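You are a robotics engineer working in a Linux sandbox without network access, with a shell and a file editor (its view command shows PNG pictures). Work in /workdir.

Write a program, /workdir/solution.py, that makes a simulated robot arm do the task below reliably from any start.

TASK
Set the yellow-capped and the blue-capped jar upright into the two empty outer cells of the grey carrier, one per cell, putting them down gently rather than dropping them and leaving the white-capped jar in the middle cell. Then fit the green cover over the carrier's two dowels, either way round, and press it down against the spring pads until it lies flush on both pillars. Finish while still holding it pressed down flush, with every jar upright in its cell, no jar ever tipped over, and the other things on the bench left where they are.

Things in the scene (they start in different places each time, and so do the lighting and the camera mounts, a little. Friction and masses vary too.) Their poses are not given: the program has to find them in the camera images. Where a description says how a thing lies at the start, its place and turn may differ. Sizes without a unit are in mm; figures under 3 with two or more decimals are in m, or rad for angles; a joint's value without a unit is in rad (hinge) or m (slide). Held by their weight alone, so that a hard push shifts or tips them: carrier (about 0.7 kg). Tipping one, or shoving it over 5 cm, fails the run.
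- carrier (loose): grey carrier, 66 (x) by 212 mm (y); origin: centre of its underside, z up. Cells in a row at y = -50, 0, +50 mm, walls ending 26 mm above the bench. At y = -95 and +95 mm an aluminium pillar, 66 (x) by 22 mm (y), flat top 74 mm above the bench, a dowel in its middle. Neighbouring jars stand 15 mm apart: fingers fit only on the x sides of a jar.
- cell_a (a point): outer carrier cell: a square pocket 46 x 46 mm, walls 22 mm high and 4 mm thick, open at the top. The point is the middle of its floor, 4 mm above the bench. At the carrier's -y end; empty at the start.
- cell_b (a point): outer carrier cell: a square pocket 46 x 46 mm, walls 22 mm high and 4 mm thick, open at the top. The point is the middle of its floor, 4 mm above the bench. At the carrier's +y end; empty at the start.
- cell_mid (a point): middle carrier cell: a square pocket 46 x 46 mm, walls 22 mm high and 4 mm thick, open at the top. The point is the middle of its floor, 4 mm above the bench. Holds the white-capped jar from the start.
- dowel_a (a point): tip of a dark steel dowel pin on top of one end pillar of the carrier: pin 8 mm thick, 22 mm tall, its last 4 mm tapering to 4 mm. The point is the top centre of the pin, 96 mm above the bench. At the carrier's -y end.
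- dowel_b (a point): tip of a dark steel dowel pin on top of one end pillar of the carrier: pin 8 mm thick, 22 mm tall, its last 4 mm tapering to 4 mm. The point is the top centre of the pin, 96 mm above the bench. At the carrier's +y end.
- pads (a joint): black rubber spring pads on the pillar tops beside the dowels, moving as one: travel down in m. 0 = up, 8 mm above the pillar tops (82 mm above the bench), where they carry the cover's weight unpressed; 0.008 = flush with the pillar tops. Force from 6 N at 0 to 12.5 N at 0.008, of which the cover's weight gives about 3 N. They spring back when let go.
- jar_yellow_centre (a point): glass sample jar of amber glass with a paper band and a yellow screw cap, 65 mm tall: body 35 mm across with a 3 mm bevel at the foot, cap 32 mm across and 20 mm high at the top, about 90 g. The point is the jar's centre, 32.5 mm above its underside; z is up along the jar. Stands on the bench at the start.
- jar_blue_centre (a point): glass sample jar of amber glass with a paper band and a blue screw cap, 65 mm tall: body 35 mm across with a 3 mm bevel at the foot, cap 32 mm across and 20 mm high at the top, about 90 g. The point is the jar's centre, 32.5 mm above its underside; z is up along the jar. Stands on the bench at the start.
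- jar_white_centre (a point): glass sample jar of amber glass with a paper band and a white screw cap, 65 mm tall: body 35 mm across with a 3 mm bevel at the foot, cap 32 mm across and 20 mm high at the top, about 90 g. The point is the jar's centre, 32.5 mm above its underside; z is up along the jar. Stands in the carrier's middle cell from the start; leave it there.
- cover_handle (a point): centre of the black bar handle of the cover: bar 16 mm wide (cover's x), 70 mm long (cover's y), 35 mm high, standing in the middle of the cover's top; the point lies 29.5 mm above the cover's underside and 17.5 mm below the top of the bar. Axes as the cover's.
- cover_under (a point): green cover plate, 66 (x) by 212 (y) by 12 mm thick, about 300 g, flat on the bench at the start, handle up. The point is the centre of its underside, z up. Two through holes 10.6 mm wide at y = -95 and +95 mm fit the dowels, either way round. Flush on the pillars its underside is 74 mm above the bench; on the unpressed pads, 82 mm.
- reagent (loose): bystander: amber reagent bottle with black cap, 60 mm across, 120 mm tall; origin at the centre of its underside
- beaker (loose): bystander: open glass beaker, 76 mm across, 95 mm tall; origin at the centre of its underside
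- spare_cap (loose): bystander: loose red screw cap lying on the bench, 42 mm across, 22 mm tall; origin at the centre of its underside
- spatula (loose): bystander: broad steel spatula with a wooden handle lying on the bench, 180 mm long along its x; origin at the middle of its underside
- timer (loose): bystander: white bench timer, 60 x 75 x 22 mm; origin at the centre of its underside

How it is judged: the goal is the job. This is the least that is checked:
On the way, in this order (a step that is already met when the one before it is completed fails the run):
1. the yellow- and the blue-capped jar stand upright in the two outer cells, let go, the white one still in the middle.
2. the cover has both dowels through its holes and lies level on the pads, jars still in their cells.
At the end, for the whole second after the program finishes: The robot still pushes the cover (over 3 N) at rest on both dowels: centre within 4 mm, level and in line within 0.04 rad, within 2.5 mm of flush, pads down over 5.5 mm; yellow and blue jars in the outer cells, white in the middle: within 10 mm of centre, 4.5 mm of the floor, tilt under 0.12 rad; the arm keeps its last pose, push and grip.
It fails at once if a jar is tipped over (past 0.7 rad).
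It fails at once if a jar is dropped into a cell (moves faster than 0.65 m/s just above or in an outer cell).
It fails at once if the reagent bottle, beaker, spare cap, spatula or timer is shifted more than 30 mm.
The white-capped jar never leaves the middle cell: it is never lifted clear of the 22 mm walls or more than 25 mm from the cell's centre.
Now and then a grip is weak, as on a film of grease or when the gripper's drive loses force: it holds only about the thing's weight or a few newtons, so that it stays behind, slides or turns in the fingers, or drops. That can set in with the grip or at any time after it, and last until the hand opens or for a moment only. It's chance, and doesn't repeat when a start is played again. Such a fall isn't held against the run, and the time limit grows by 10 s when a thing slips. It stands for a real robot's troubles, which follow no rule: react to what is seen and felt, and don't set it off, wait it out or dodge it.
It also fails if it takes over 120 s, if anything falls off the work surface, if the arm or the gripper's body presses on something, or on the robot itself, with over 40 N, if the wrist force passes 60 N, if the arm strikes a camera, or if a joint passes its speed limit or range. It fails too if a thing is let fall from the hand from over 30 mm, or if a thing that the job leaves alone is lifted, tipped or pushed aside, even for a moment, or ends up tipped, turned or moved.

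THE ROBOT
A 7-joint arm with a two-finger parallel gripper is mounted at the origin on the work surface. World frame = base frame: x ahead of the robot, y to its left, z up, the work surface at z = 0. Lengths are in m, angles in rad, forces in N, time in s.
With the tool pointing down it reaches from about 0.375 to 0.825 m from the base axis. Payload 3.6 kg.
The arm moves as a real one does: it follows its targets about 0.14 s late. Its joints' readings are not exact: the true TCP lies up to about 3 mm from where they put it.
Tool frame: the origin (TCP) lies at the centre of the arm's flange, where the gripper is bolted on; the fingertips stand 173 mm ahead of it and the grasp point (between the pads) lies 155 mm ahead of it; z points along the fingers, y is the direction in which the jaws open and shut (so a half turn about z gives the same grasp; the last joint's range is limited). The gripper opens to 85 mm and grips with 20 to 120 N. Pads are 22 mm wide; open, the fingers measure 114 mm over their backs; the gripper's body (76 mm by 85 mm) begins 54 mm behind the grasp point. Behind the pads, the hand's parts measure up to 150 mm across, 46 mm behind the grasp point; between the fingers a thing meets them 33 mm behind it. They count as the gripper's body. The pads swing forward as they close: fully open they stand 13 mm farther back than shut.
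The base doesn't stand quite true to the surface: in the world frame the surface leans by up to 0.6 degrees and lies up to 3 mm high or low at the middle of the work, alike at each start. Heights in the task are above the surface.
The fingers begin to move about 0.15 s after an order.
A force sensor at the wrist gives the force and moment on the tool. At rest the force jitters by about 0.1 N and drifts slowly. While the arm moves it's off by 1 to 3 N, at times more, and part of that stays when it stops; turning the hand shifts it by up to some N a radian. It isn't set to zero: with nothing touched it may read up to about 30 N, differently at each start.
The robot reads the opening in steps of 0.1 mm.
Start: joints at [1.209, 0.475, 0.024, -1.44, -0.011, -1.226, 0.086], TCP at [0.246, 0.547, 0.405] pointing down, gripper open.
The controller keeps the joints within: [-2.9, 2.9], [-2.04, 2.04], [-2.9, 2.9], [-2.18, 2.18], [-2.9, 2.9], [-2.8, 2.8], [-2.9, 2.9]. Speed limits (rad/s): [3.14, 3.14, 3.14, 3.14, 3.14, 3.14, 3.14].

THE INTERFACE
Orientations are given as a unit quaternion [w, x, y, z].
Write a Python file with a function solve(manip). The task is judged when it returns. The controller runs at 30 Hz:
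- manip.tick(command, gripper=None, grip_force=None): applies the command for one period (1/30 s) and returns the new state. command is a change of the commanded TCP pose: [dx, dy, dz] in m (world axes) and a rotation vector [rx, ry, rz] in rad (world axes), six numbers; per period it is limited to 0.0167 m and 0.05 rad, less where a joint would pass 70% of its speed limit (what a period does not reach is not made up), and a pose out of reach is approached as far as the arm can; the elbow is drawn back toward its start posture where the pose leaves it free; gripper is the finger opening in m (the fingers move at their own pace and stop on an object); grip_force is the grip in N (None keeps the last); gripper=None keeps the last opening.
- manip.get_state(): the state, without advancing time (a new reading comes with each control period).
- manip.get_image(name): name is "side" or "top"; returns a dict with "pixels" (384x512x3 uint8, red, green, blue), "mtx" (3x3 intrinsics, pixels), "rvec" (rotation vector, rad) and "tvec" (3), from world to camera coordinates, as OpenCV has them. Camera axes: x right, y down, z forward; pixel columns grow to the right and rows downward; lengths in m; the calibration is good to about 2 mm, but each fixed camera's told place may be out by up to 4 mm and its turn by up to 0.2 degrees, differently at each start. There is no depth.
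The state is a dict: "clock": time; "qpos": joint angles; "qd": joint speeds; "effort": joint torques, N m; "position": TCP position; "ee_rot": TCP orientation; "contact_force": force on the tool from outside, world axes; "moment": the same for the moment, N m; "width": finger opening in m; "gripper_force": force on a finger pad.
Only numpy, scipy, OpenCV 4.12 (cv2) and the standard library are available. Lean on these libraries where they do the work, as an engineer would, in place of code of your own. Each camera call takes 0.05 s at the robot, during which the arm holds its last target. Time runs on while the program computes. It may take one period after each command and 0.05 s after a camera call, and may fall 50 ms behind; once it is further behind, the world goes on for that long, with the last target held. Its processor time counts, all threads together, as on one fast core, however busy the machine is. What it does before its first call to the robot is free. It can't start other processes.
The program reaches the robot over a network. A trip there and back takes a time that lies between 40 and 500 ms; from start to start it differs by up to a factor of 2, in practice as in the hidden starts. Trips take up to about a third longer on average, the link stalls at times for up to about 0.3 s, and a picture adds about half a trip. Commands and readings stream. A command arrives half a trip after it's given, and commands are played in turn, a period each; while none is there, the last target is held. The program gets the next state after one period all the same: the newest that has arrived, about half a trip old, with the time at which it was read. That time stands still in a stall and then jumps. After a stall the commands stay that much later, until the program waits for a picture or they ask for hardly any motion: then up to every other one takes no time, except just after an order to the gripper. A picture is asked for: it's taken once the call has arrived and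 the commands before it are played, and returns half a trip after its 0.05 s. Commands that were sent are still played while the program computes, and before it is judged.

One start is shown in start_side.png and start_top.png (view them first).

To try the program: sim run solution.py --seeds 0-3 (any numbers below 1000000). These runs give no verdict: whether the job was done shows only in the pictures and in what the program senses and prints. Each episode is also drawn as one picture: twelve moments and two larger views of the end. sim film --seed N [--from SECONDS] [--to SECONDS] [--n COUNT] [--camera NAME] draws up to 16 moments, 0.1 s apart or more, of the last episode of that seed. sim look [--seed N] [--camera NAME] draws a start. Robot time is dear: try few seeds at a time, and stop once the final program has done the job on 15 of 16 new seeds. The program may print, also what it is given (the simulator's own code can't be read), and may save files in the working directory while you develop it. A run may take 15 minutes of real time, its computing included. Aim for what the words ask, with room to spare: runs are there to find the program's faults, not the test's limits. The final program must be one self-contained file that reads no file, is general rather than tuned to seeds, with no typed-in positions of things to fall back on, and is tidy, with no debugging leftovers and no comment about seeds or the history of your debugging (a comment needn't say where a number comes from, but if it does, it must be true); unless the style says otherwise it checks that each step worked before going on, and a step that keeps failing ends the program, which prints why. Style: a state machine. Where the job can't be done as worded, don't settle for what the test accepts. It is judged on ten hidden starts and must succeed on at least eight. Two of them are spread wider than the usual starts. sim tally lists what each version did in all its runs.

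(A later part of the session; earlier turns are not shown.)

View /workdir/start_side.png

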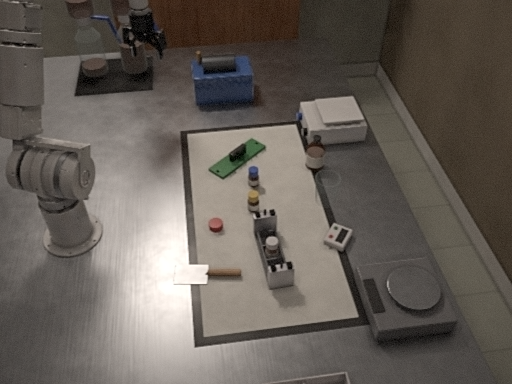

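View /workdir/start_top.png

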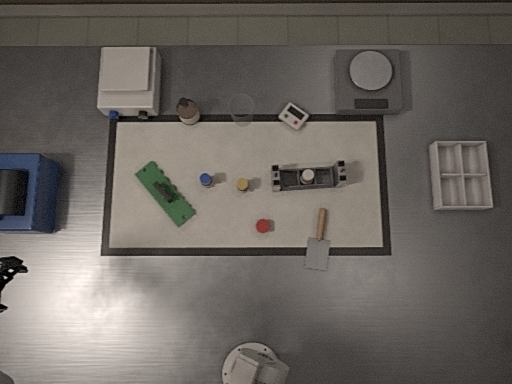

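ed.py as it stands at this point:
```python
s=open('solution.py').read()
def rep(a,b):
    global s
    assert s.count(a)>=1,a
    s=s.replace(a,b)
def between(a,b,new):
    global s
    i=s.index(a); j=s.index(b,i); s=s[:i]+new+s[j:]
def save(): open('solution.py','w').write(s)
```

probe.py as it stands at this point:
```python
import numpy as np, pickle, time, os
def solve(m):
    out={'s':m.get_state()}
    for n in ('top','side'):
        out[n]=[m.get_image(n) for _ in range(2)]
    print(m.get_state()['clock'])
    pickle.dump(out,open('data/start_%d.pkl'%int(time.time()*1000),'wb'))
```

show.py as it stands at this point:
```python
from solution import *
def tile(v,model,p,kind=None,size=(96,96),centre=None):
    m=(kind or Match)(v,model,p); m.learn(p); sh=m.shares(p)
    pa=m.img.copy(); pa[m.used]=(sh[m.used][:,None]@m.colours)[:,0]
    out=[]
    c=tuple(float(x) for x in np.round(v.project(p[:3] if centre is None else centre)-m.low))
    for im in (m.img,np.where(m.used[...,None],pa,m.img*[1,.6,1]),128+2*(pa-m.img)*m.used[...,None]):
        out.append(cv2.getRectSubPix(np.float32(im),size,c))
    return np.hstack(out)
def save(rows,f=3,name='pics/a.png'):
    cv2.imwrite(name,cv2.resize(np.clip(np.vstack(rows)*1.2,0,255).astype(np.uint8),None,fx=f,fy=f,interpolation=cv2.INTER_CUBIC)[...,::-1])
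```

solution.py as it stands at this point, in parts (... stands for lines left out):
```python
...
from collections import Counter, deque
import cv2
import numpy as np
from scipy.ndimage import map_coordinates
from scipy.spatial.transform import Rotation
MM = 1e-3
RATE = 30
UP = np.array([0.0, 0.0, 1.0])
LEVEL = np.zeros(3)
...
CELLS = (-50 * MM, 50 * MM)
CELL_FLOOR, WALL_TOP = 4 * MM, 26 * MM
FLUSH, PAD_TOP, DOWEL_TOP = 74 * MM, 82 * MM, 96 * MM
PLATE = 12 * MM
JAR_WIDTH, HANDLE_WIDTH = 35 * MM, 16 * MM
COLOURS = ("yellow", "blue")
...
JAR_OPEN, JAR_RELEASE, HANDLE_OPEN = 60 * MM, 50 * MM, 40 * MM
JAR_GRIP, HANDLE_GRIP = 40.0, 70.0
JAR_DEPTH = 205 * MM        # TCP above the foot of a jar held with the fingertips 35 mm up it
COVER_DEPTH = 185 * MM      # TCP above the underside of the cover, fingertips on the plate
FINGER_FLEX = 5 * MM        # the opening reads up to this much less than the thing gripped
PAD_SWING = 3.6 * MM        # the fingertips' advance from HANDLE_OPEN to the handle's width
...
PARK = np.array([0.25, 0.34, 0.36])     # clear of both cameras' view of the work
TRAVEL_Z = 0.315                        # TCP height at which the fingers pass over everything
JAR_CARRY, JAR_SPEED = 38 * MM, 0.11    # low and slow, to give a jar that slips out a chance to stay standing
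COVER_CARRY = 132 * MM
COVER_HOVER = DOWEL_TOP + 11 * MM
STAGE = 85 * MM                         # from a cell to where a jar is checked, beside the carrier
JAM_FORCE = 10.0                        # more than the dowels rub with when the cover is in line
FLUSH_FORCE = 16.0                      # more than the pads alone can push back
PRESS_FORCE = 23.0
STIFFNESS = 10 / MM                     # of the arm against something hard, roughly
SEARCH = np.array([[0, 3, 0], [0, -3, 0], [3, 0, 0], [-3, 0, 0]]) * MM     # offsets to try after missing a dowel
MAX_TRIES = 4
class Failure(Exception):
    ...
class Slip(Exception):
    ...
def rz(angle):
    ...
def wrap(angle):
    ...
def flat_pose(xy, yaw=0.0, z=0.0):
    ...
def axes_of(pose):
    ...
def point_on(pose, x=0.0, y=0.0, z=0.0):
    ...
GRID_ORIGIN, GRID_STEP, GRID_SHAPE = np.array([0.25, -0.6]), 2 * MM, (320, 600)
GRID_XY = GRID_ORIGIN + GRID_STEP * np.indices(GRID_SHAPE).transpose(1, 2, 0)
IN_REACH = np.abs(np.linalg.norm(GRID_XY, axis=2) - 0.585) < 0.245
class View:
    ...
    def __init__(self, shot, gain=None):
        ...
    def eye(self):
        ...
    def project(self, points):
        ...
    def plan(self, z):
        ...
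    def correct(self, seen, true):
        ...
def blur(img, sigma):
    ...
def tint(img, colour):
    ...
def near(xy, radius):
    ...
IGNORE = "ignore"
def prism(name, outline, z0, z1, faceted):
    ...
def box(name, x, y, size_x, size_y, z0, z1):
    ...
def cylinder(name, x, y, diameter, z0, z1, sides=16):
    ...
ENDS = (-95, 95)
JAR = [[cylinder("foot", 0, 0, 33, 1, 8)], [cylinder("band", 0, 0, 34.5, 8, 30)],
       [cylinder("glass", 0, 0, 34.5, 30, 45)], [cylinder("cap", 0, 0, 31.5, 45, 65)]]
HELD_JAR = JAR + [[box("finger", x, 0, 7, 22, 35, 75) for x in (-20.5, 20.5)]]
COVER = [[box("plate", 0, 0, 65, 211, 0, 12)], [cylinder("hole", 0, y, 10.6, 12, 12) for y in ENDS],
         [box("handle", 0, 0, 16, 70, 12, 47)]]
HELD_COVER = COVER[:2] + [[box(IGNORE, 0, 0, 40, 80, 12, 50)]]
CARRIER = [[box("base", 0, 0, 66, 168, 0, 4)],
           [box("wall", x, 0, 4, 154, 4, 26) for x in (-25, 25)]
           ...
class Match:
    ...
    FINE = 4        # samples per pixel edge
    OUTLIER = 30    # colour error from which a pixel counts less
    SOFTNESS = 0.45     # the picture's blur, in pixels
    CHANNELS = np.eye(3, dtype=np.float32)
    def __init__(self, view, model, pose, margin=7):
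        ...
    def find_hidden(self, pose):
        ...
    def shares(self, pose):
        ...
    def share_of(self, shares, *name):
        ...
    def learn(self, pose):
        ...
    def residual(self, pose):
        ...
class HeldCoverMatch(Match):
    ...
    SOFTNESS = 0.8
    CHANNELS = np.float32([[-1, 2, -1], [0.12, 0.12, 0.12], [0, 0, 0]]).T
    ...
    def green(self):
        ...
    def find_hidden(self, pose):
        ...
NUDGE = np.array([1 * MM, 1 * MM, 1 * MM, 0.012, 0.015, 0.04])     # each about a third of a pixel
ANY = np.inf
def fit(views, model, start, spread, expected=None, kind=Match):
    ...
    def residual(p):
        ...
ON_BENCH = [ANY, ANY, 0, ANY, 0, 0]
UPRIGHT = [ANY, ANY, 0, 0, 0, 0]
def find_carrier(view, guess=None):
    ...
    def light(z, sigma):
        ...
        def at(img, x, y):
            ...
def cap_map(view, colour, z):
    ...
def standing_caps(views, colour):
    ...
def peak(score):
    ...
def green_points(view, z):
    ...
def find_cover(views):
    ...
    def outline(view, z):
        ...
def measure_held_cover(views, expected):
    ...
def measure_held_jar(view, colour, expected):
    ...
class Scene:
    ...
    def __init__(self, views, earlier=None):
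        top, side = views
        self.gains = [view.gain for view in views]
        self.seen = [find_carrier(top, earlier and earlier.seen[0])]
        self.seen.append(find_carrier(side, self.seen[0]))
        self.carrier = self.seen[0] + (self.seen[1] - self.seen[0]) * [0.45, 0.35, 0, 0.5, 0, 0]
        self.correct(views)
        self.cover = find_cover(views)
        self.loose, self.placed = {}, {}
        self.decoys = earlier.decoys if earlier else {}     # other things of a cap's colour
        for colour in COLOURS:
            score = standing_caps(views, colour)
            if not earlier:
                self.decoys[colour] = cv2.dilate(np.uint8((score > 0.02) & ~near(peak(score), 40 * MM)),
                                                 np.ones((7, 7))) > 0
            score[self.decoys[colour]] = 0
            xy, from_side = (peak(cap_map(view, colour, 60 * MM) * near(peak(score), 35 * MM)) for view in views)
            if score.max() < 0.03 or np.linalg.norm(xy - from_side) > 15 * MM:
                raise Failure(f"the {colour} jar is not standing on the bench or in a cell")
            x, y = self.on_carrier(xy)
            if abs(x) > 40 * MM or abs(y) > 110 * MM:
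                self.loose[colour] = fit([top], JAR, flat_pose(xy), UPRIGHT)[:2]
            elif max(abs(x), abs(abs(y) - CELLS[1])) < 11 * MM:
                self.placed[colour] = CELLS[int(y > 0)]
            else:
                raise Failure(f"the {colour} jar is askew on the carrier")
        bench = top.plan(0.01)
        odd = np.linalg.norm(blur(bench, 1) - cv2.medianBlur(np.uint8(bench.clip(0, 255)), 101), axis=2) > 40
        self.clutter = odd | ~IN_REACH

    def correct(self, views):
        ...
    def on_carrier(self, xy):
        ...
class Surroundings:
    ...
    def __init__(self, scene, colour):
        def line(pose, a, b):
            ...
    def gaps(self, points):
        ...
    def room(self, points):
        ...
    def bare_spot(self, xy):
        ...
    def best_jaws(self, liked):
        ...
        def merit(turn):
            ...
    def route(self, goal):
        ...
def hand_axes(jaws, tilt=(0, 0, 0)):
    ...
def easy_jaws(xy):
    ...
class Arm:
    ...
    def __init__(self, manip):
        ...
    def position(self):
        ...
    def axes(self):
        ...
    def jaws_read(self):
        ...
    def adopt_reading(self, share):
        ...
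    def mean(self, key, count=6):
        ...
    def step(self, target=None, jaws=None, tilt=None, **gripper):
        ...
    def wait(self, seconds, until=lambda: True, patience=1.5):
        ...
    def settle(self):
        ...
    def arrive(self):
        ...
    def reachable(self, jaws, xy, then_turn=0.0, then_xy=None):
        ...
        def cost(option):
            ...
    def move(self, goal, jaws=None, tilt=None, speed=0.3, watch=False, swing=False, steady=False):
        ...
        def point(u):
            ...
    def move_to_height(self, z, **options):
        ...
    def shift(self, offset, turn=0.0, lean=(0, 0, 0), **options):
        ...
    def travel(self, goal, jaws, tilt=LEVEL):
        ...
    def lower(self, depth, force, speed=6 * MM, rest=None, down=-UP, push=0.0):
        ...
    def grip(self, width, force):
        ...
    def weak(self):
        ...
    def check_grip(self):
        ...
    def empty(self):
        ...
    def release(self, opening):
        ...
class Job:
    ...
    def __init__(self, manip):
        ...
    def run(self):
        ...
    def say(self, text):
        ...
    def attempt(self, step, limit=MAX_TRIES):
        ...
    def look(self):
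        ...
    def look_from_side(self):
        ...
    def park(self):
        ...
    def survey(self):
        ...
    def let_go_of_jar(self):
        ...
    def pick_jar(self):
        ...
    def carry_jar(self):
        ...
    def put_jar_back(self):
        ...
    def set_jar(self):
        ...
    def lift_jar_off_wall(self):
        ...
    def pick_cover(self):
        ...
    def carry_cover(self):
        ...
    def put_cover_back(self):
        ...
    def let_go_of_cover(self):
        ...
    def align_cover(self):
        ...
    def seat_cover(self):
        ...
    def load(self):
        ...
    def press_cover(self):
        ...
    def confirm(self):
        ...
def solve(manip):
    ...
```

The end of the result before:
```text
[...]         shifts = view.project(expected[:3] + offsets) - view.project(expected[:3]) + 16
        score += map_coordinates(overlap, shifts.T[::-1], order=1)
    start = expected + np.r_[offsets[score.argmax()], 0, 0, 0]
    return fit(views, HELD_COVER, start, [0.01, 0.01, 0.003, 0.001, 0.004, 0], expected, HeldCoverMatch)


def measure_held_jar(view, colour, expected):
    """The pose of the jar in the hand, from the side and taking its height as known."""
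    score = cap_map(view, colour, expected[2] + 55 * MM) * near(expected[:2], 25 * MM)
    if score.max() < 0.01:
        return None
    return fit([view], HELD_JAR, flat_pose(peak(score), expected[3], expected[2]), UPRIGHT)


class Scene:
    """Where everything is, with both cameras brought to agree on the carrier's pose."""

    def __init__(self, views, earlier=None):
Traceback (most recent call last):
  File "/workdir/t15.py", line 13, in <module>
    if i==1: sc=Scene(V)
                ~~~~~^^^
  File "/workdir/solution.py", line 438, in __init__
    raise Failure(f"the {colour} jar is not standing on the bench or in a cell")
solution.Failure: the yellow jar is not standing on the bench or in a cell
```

```bash
cd /workdir; cat > t16.py <<'E'
import solution as S
from solution import *
import pickle,glob
np.set_printoptions(precision=1,suppress=True,linewidth=190)
def pairs():
    for f in sorted(glob.glob('data/start_*')):
        d=pickle.load(open(f,'rb')); yield f,[(d['top'][0],d['side'][0])]
    for f in sorted(glob.glob('old/run_*')+glob.glob('data/run_*')):
        T,Sh,Y=pickle.load(open(f,'rb')); yield f,[(Sh[i-1][1],s[1]) for i,s in enumerate(Sh) if s[0]=='side' and s[3]=='survey'][:4]
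if __name__=='__main__':
  C=[]
  for f,L in pairs():
    g=None
    for a,b in L:
        V=[View(a),View(b)]; t=find_carrier(V[0],g); g=t; s=find_carrier(V[1],t); c=t+(s-t)*[.45,.35,0,.5,0,0]
        V[0].correct(t,c); V[1].correct(s,c); C.append((f,V,c,(s-t)[:2]))
  pickle.dump(C,open('data/surveys.pk','wb'))
E
cat > t17.py <<'E'
from solution import *
import pickle
np.set_printoptions(precision=1,suppress=True,linewidth=190)
R=[]
for f,V,c,d in pickle.load(open('data/surveys.pk','rb')):
    for col in COLOURS:
        k=standing_caps(V,col); a,b=(peak(cap_map(v,col,.06)*near(peak(k),.035)) for v in V)
        R.append((np.linalg.norm(a-b)*1e3,f[-11:],col,(b-a)*1e3,round(float(k.max()),3),a*1e3,d*1e3))
print(len(R))
for r in sorted(R,key=lambda r:-r[0])[:16]: print('%.1f'%r[0],*r[1:])
print(sorted(r[4] for r in R)[:10])
E
export OMP_NUM_THREADS=1; python3 t16.py; python3 t17.py
```

```text
182
40.8 2194014.pkl blue [  8. -40.] 0.038 [570. -72.] [5.4 6.6]
38.8 2194014.pkl blue [  8. -38.] 0.039 [556. -66.] [5.4 6.7]
36.5 2194014.pkl blue [  6. -36.] 0.044 [546. -62.] [5.3 6.9]
20.4 7277849.pkl yellow [ -4. -20.] 0.062 [628.  50.] [-0.8  1.9]
20.4 1950666.pkl yellow [ -4. -20.] 0.061 [628.  50.] [-0.8  1.8]
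18.1 1950666.pkl yellow [ -2. -18.] 0.061 [628.  48.] [-0.9  1.9]
12.2 2448673.pkl yellow [ -2. -12.] 0.096 [618. -14.] [3.8 7.8]
12.2 2362336.pkl yellow [ -2. -12.] 0.096 [618. -14.] [3.8 7.8]
10.0 2396913.pkl blue [  0. -10.] 0.113 [ 502. -382.] [5.4 6.5]
8.2 7278175.pkl blue [-2. -8.] 0.116 [658.  58.] [ 0.  -1.4]
8.2 1950666.pkl yellow [-2. -8.] 0.062 [ 538. -164.] [-0.9  2. ]
8.2 1964195.pkl blue [-2. -8.] 0.116 [658.  58.] [ 0.  -1.3]
8.2 1964195.pkl blue [-2. -8.] 0.115 [658.  58.] [ 0.1 -1.5]
8.2 2008508.pkl blue [-2. -8.] 0.116 [658.  58.] [-0.1 -1.4]
8.2 2008508.pkl blue [-2. -8.] 0.115 [658.  58.] [ 0.1 -1.4]
8.2 2112591.pkl blue [2. 8.] 0.122 [ 576. -166.] [ -4.  -14.1]
[0.038, 0.039, 0.044, 0.061, 0.061, 0.062, 0.062, 0.066, 0.067, 0.068]
```

```bash
cd /workdir; python3 - <<'E'
from ed import *
rep("np.linalg.norm(xy - from_side) > 15 * MM","np.linalg.norm(xy - from_side) > 28 * MM")
save()
E
cat > probe.py <<'E'
import pickle, time
def solve(m):
    out={n:[m.get_image(n)] for n in ('top','side')}
    pickle.dump(out,open('data/more_%d.pkl'%int(time.time()*1e6),'wb'))
E
sim run probe.py --seeds 200-223 | tail -1
cat > t18.py <<'E'
from solution import *
import solution as S, pickle,glob
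np.set_printoptions(precision=0,suppress=True,linewidth=200)
import builtins
best=[]
def mx(*a,**k):
    r=builtins.max(*a,**k)
    if len(a)==2 and isinstance(a[0],tuple): best.append(r[0])
    return r
S.max=mx; tiles=[]
for f in sorted(glob.glob('data/more_*')):
    d=pickle.load(open(f,'rb')); V=[View(d['top'][0]),View(d['side'][0])]; best.clear()
    try: sc=Scene(V)
    except Failure as e: print(f,'FAIL',e); tiles.append(d['top'][0]['pixels'][80:280,80:440].copy()); continue
    o=[]
    for c in COLOURS:
        k=standing_caps(V,c); a,b=(peak(cap_map(v,c,.06)*near(peak(k),.035)) for v in V); su=Surroundings(sc,c)
        r=min((su.route(point_on(sc.carrier,s*STAGE,-.05)[:2]) for s in(-1,1)),key=lambda r:r[0])
        o.append('%s %.2f/%.2f d%.0f h%.0f'%(sc.loose[c]*1e3,k.max(),(k*~near(a,.04)).max(),np.linalg.norm(a-b)*1e3,r[2]*1e3))
    print('%.2f %.2f'%(best[89],best[-1]),sc.carrier[[0,1,3]]*1e3,(sc.seen[1]-sc.seen[0])[[0,1,3]]*1e3,sc.cover[:4]*1e3,*o)
    im=d['top'][0]['pixels'].copy()
    for p in [point_on(sc.carrier,0,y,.09) for y in(-.095,.095)]+[point_on(sc.cover,0,y,.012) for y in(-.095,.095)]+[np.r_[x,.065] for x in sc.loose.values()]:
        cv2.circle(im,tuple(int(round(x)) for x in V[0].project(p)),2,(255,0,0),-1)
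    tiles.append(im[80:280,80:440])
cv2.imwrite('pics/a.png',cv2.resize(np.vstack([np.hstack(tiles[i:i+4]) for i in range(0,24,4)]),None,fx=1.3,fy=1.3)[...,::-1])
E
OMP_NUM_THREADS=1 python3 t18.py
```

View /workdir/pics/a.png

```text
24 run
1.15 1.35 [ 550. -106. -215.] [ 3. -4. -9.] [  531.   382.     0. -1554.] [529. 111.] 0.06/0.00 d10 h38 [ 637. -101.] 0.13/0.01 d2 h38
1.54 2.30 [ 454. -256.  150.] [ 3.  5. -4.] [  521.   322.     0. -1565.] [599.  65.] 0.10/0.01 d4 h38 [539. -53.] 0.13/0.01 d4 h38
1.09 0.73 [ 592. -188.   73.] [ 4.  2. -1.] [569. 298.   0.  58.] [444.   3.] 0.08/0.00 d4 h38 [590.  19.] 0.12/0.00 d4 h38
1.04 1.17 [ 555. -180. -259.] [ 5.  8. -7.] [ 467.  249.    0. -258.] [436.  64.] 0.11/0.01 d0 h38 [590.  32.] 0.12/0.03 d4 h38
1.17 1.65 [ 615.  -89. -220.] [-1.  1. -4.] [  503.   195.     0. -1558.] [446.   1.] 0.08/0.00 d3 h38 [529. -55.] 0.13/0.01 d2 h38
1.32 1.49 [ 496. -251. -249.] [-0. -2. -3.] [510. 411.   0. 378.] [483. 176.] 0.07/0.01 d4 h38 [627.  87.] 0.13/0.01 d4 h38
0.84 0.81 [ 533. -267. -143.] [ 1. -3. -4.] [537. 349.   0. 705.] [680.  54.] 0.08/0.01 d4 h38 [ 548. -100.] 0.13/0.02 d2 h38
1.20 1.20 [ 514. -194.   64.] [ 1.  1. -1.] [535. 300.   0.  88.] [581.  53.] 0.07/0.00 d4 h38 [455.  39.] 0.13/0.04 d4 h38
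1.15 1.05 [ 598. -113.   38.] [7. 0. 0.] [ 429.  322.    0. -800.] [720. -38.] 0.11/0.00 d6 h38 [452. 124.] 0.10/0.02 d6 h38
1.00 0.92 [ 621. -134. -392.] [ 3.  6. -4.] [454. 316.   0.  -6.] [450. -42.] 0.10/0.01 d3 h38 [657.  89.] 0.10/0.03 d0 h38
1.15 0.64 [494. -69.  96.] [-2. 10.  2.] [ 587.  263.    0. 1134.] [589. 150.] 0.10/0.00 d2 h38 [597. -13.] 0.13/0.03 d2 h38
1.07 0.73 [ 579. -235.  115.] [ 5.  3. -0.] [  565.   283.     0. -1201.] [571. -47.] 0.09/0.00 d2 h38 [528.  23.] 0.13/0.05 d2 h38
0.85 1.80 [ 612. -242.  228.] [-0. -4. -5.] [  576.   287.     0. -1327.] [495.  38.] 0.06/0.01 d8 h38 [421. -68.] 0.07/0.00 d6 h38
0.89 0.81 [632. -91. -79.] [ -2. -10.  -1.] [  544.   265.     0. -1158.] [654.  65.] 0.07/0.00 d4 h38 [505.  69.] 0.12/0.03 d2 h38
1.18 0.70 [ 458. -156.  325.] [4. 8. 0.] [611. 216.   0. 584.] [574. -65.] 0.10/0.01 d2 h38 [546. 153.] 0.12/0.03 d6 h38
1.11 0.97 [ 601. -191.  283.] [3. 5. 0.] [ 569.  303.    0. -912.] [515. -44.] 0.05/0.01 d2 h38 [472. 156.] 0.12/0.00 d2 h38
1.36 2.03 [ 547. -274.   78.] [ 1. -7. -3.] [  499.   300.     0. -1545.] [508.  72.] 0.03/0.01 d10 h38 [484. 139.] 0.06/0.01 d12 h38
0.94 1.00 [ 578. -185.  126.] [-3. -6. -2.] [451. 336.   0. 629.] [569.   0.] 0.11/0.01 d4 h38 [421. -42.] 0.12/0.03 d6 h38
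1.25 2.53 [ 600. -270.  109.] [-3.  8. -5.] [  449.   198.     0. -1177.] [569. 128.] 0.07/0.01 d14 h38 [599.  61.] 0.10/0.02 d12 h38
0.81 1.18 [ 617. -176.  390.] [ 4. -6. -4.] [483. 259.   0. 664.] [604.  96.] 0.10/0.00 d3 h38 [477.  -4.] 0.10/0.03 d4 h38
1.16 1.27 [ 612. -148.  335.] [ -2. -12.  -6.] [647. 284.   0. 661.] [681.  52.] 0.09/0.01 d6 h38 [540.  91.] 0.12/0.02 d6 h38
1.22 1.18 [ 464. -333.  136.] [ 6. -2.  2.] [546. 325.   0. 767.] [485. -71.] 0.10/0.01 d4 h38 [512.  97.] 0.11/0.02 d8 h38
0.89 1.88 [ 641. -121.  296.] [-1. -8. -4.] [405. 274.   0. 650.] [642. 113.] 0.07/0.00 d6 h38 [532. -33.] 0.13/0.04 d2 h38
1.56 1.96 [ 464. -304. -149.] [-1. -2.  1.] [ 442.  207.    0. -666.] [601.   8.] 0.08/0.01 d8 h38 [554.  92.] 0.08/0.00 d6 h38
```

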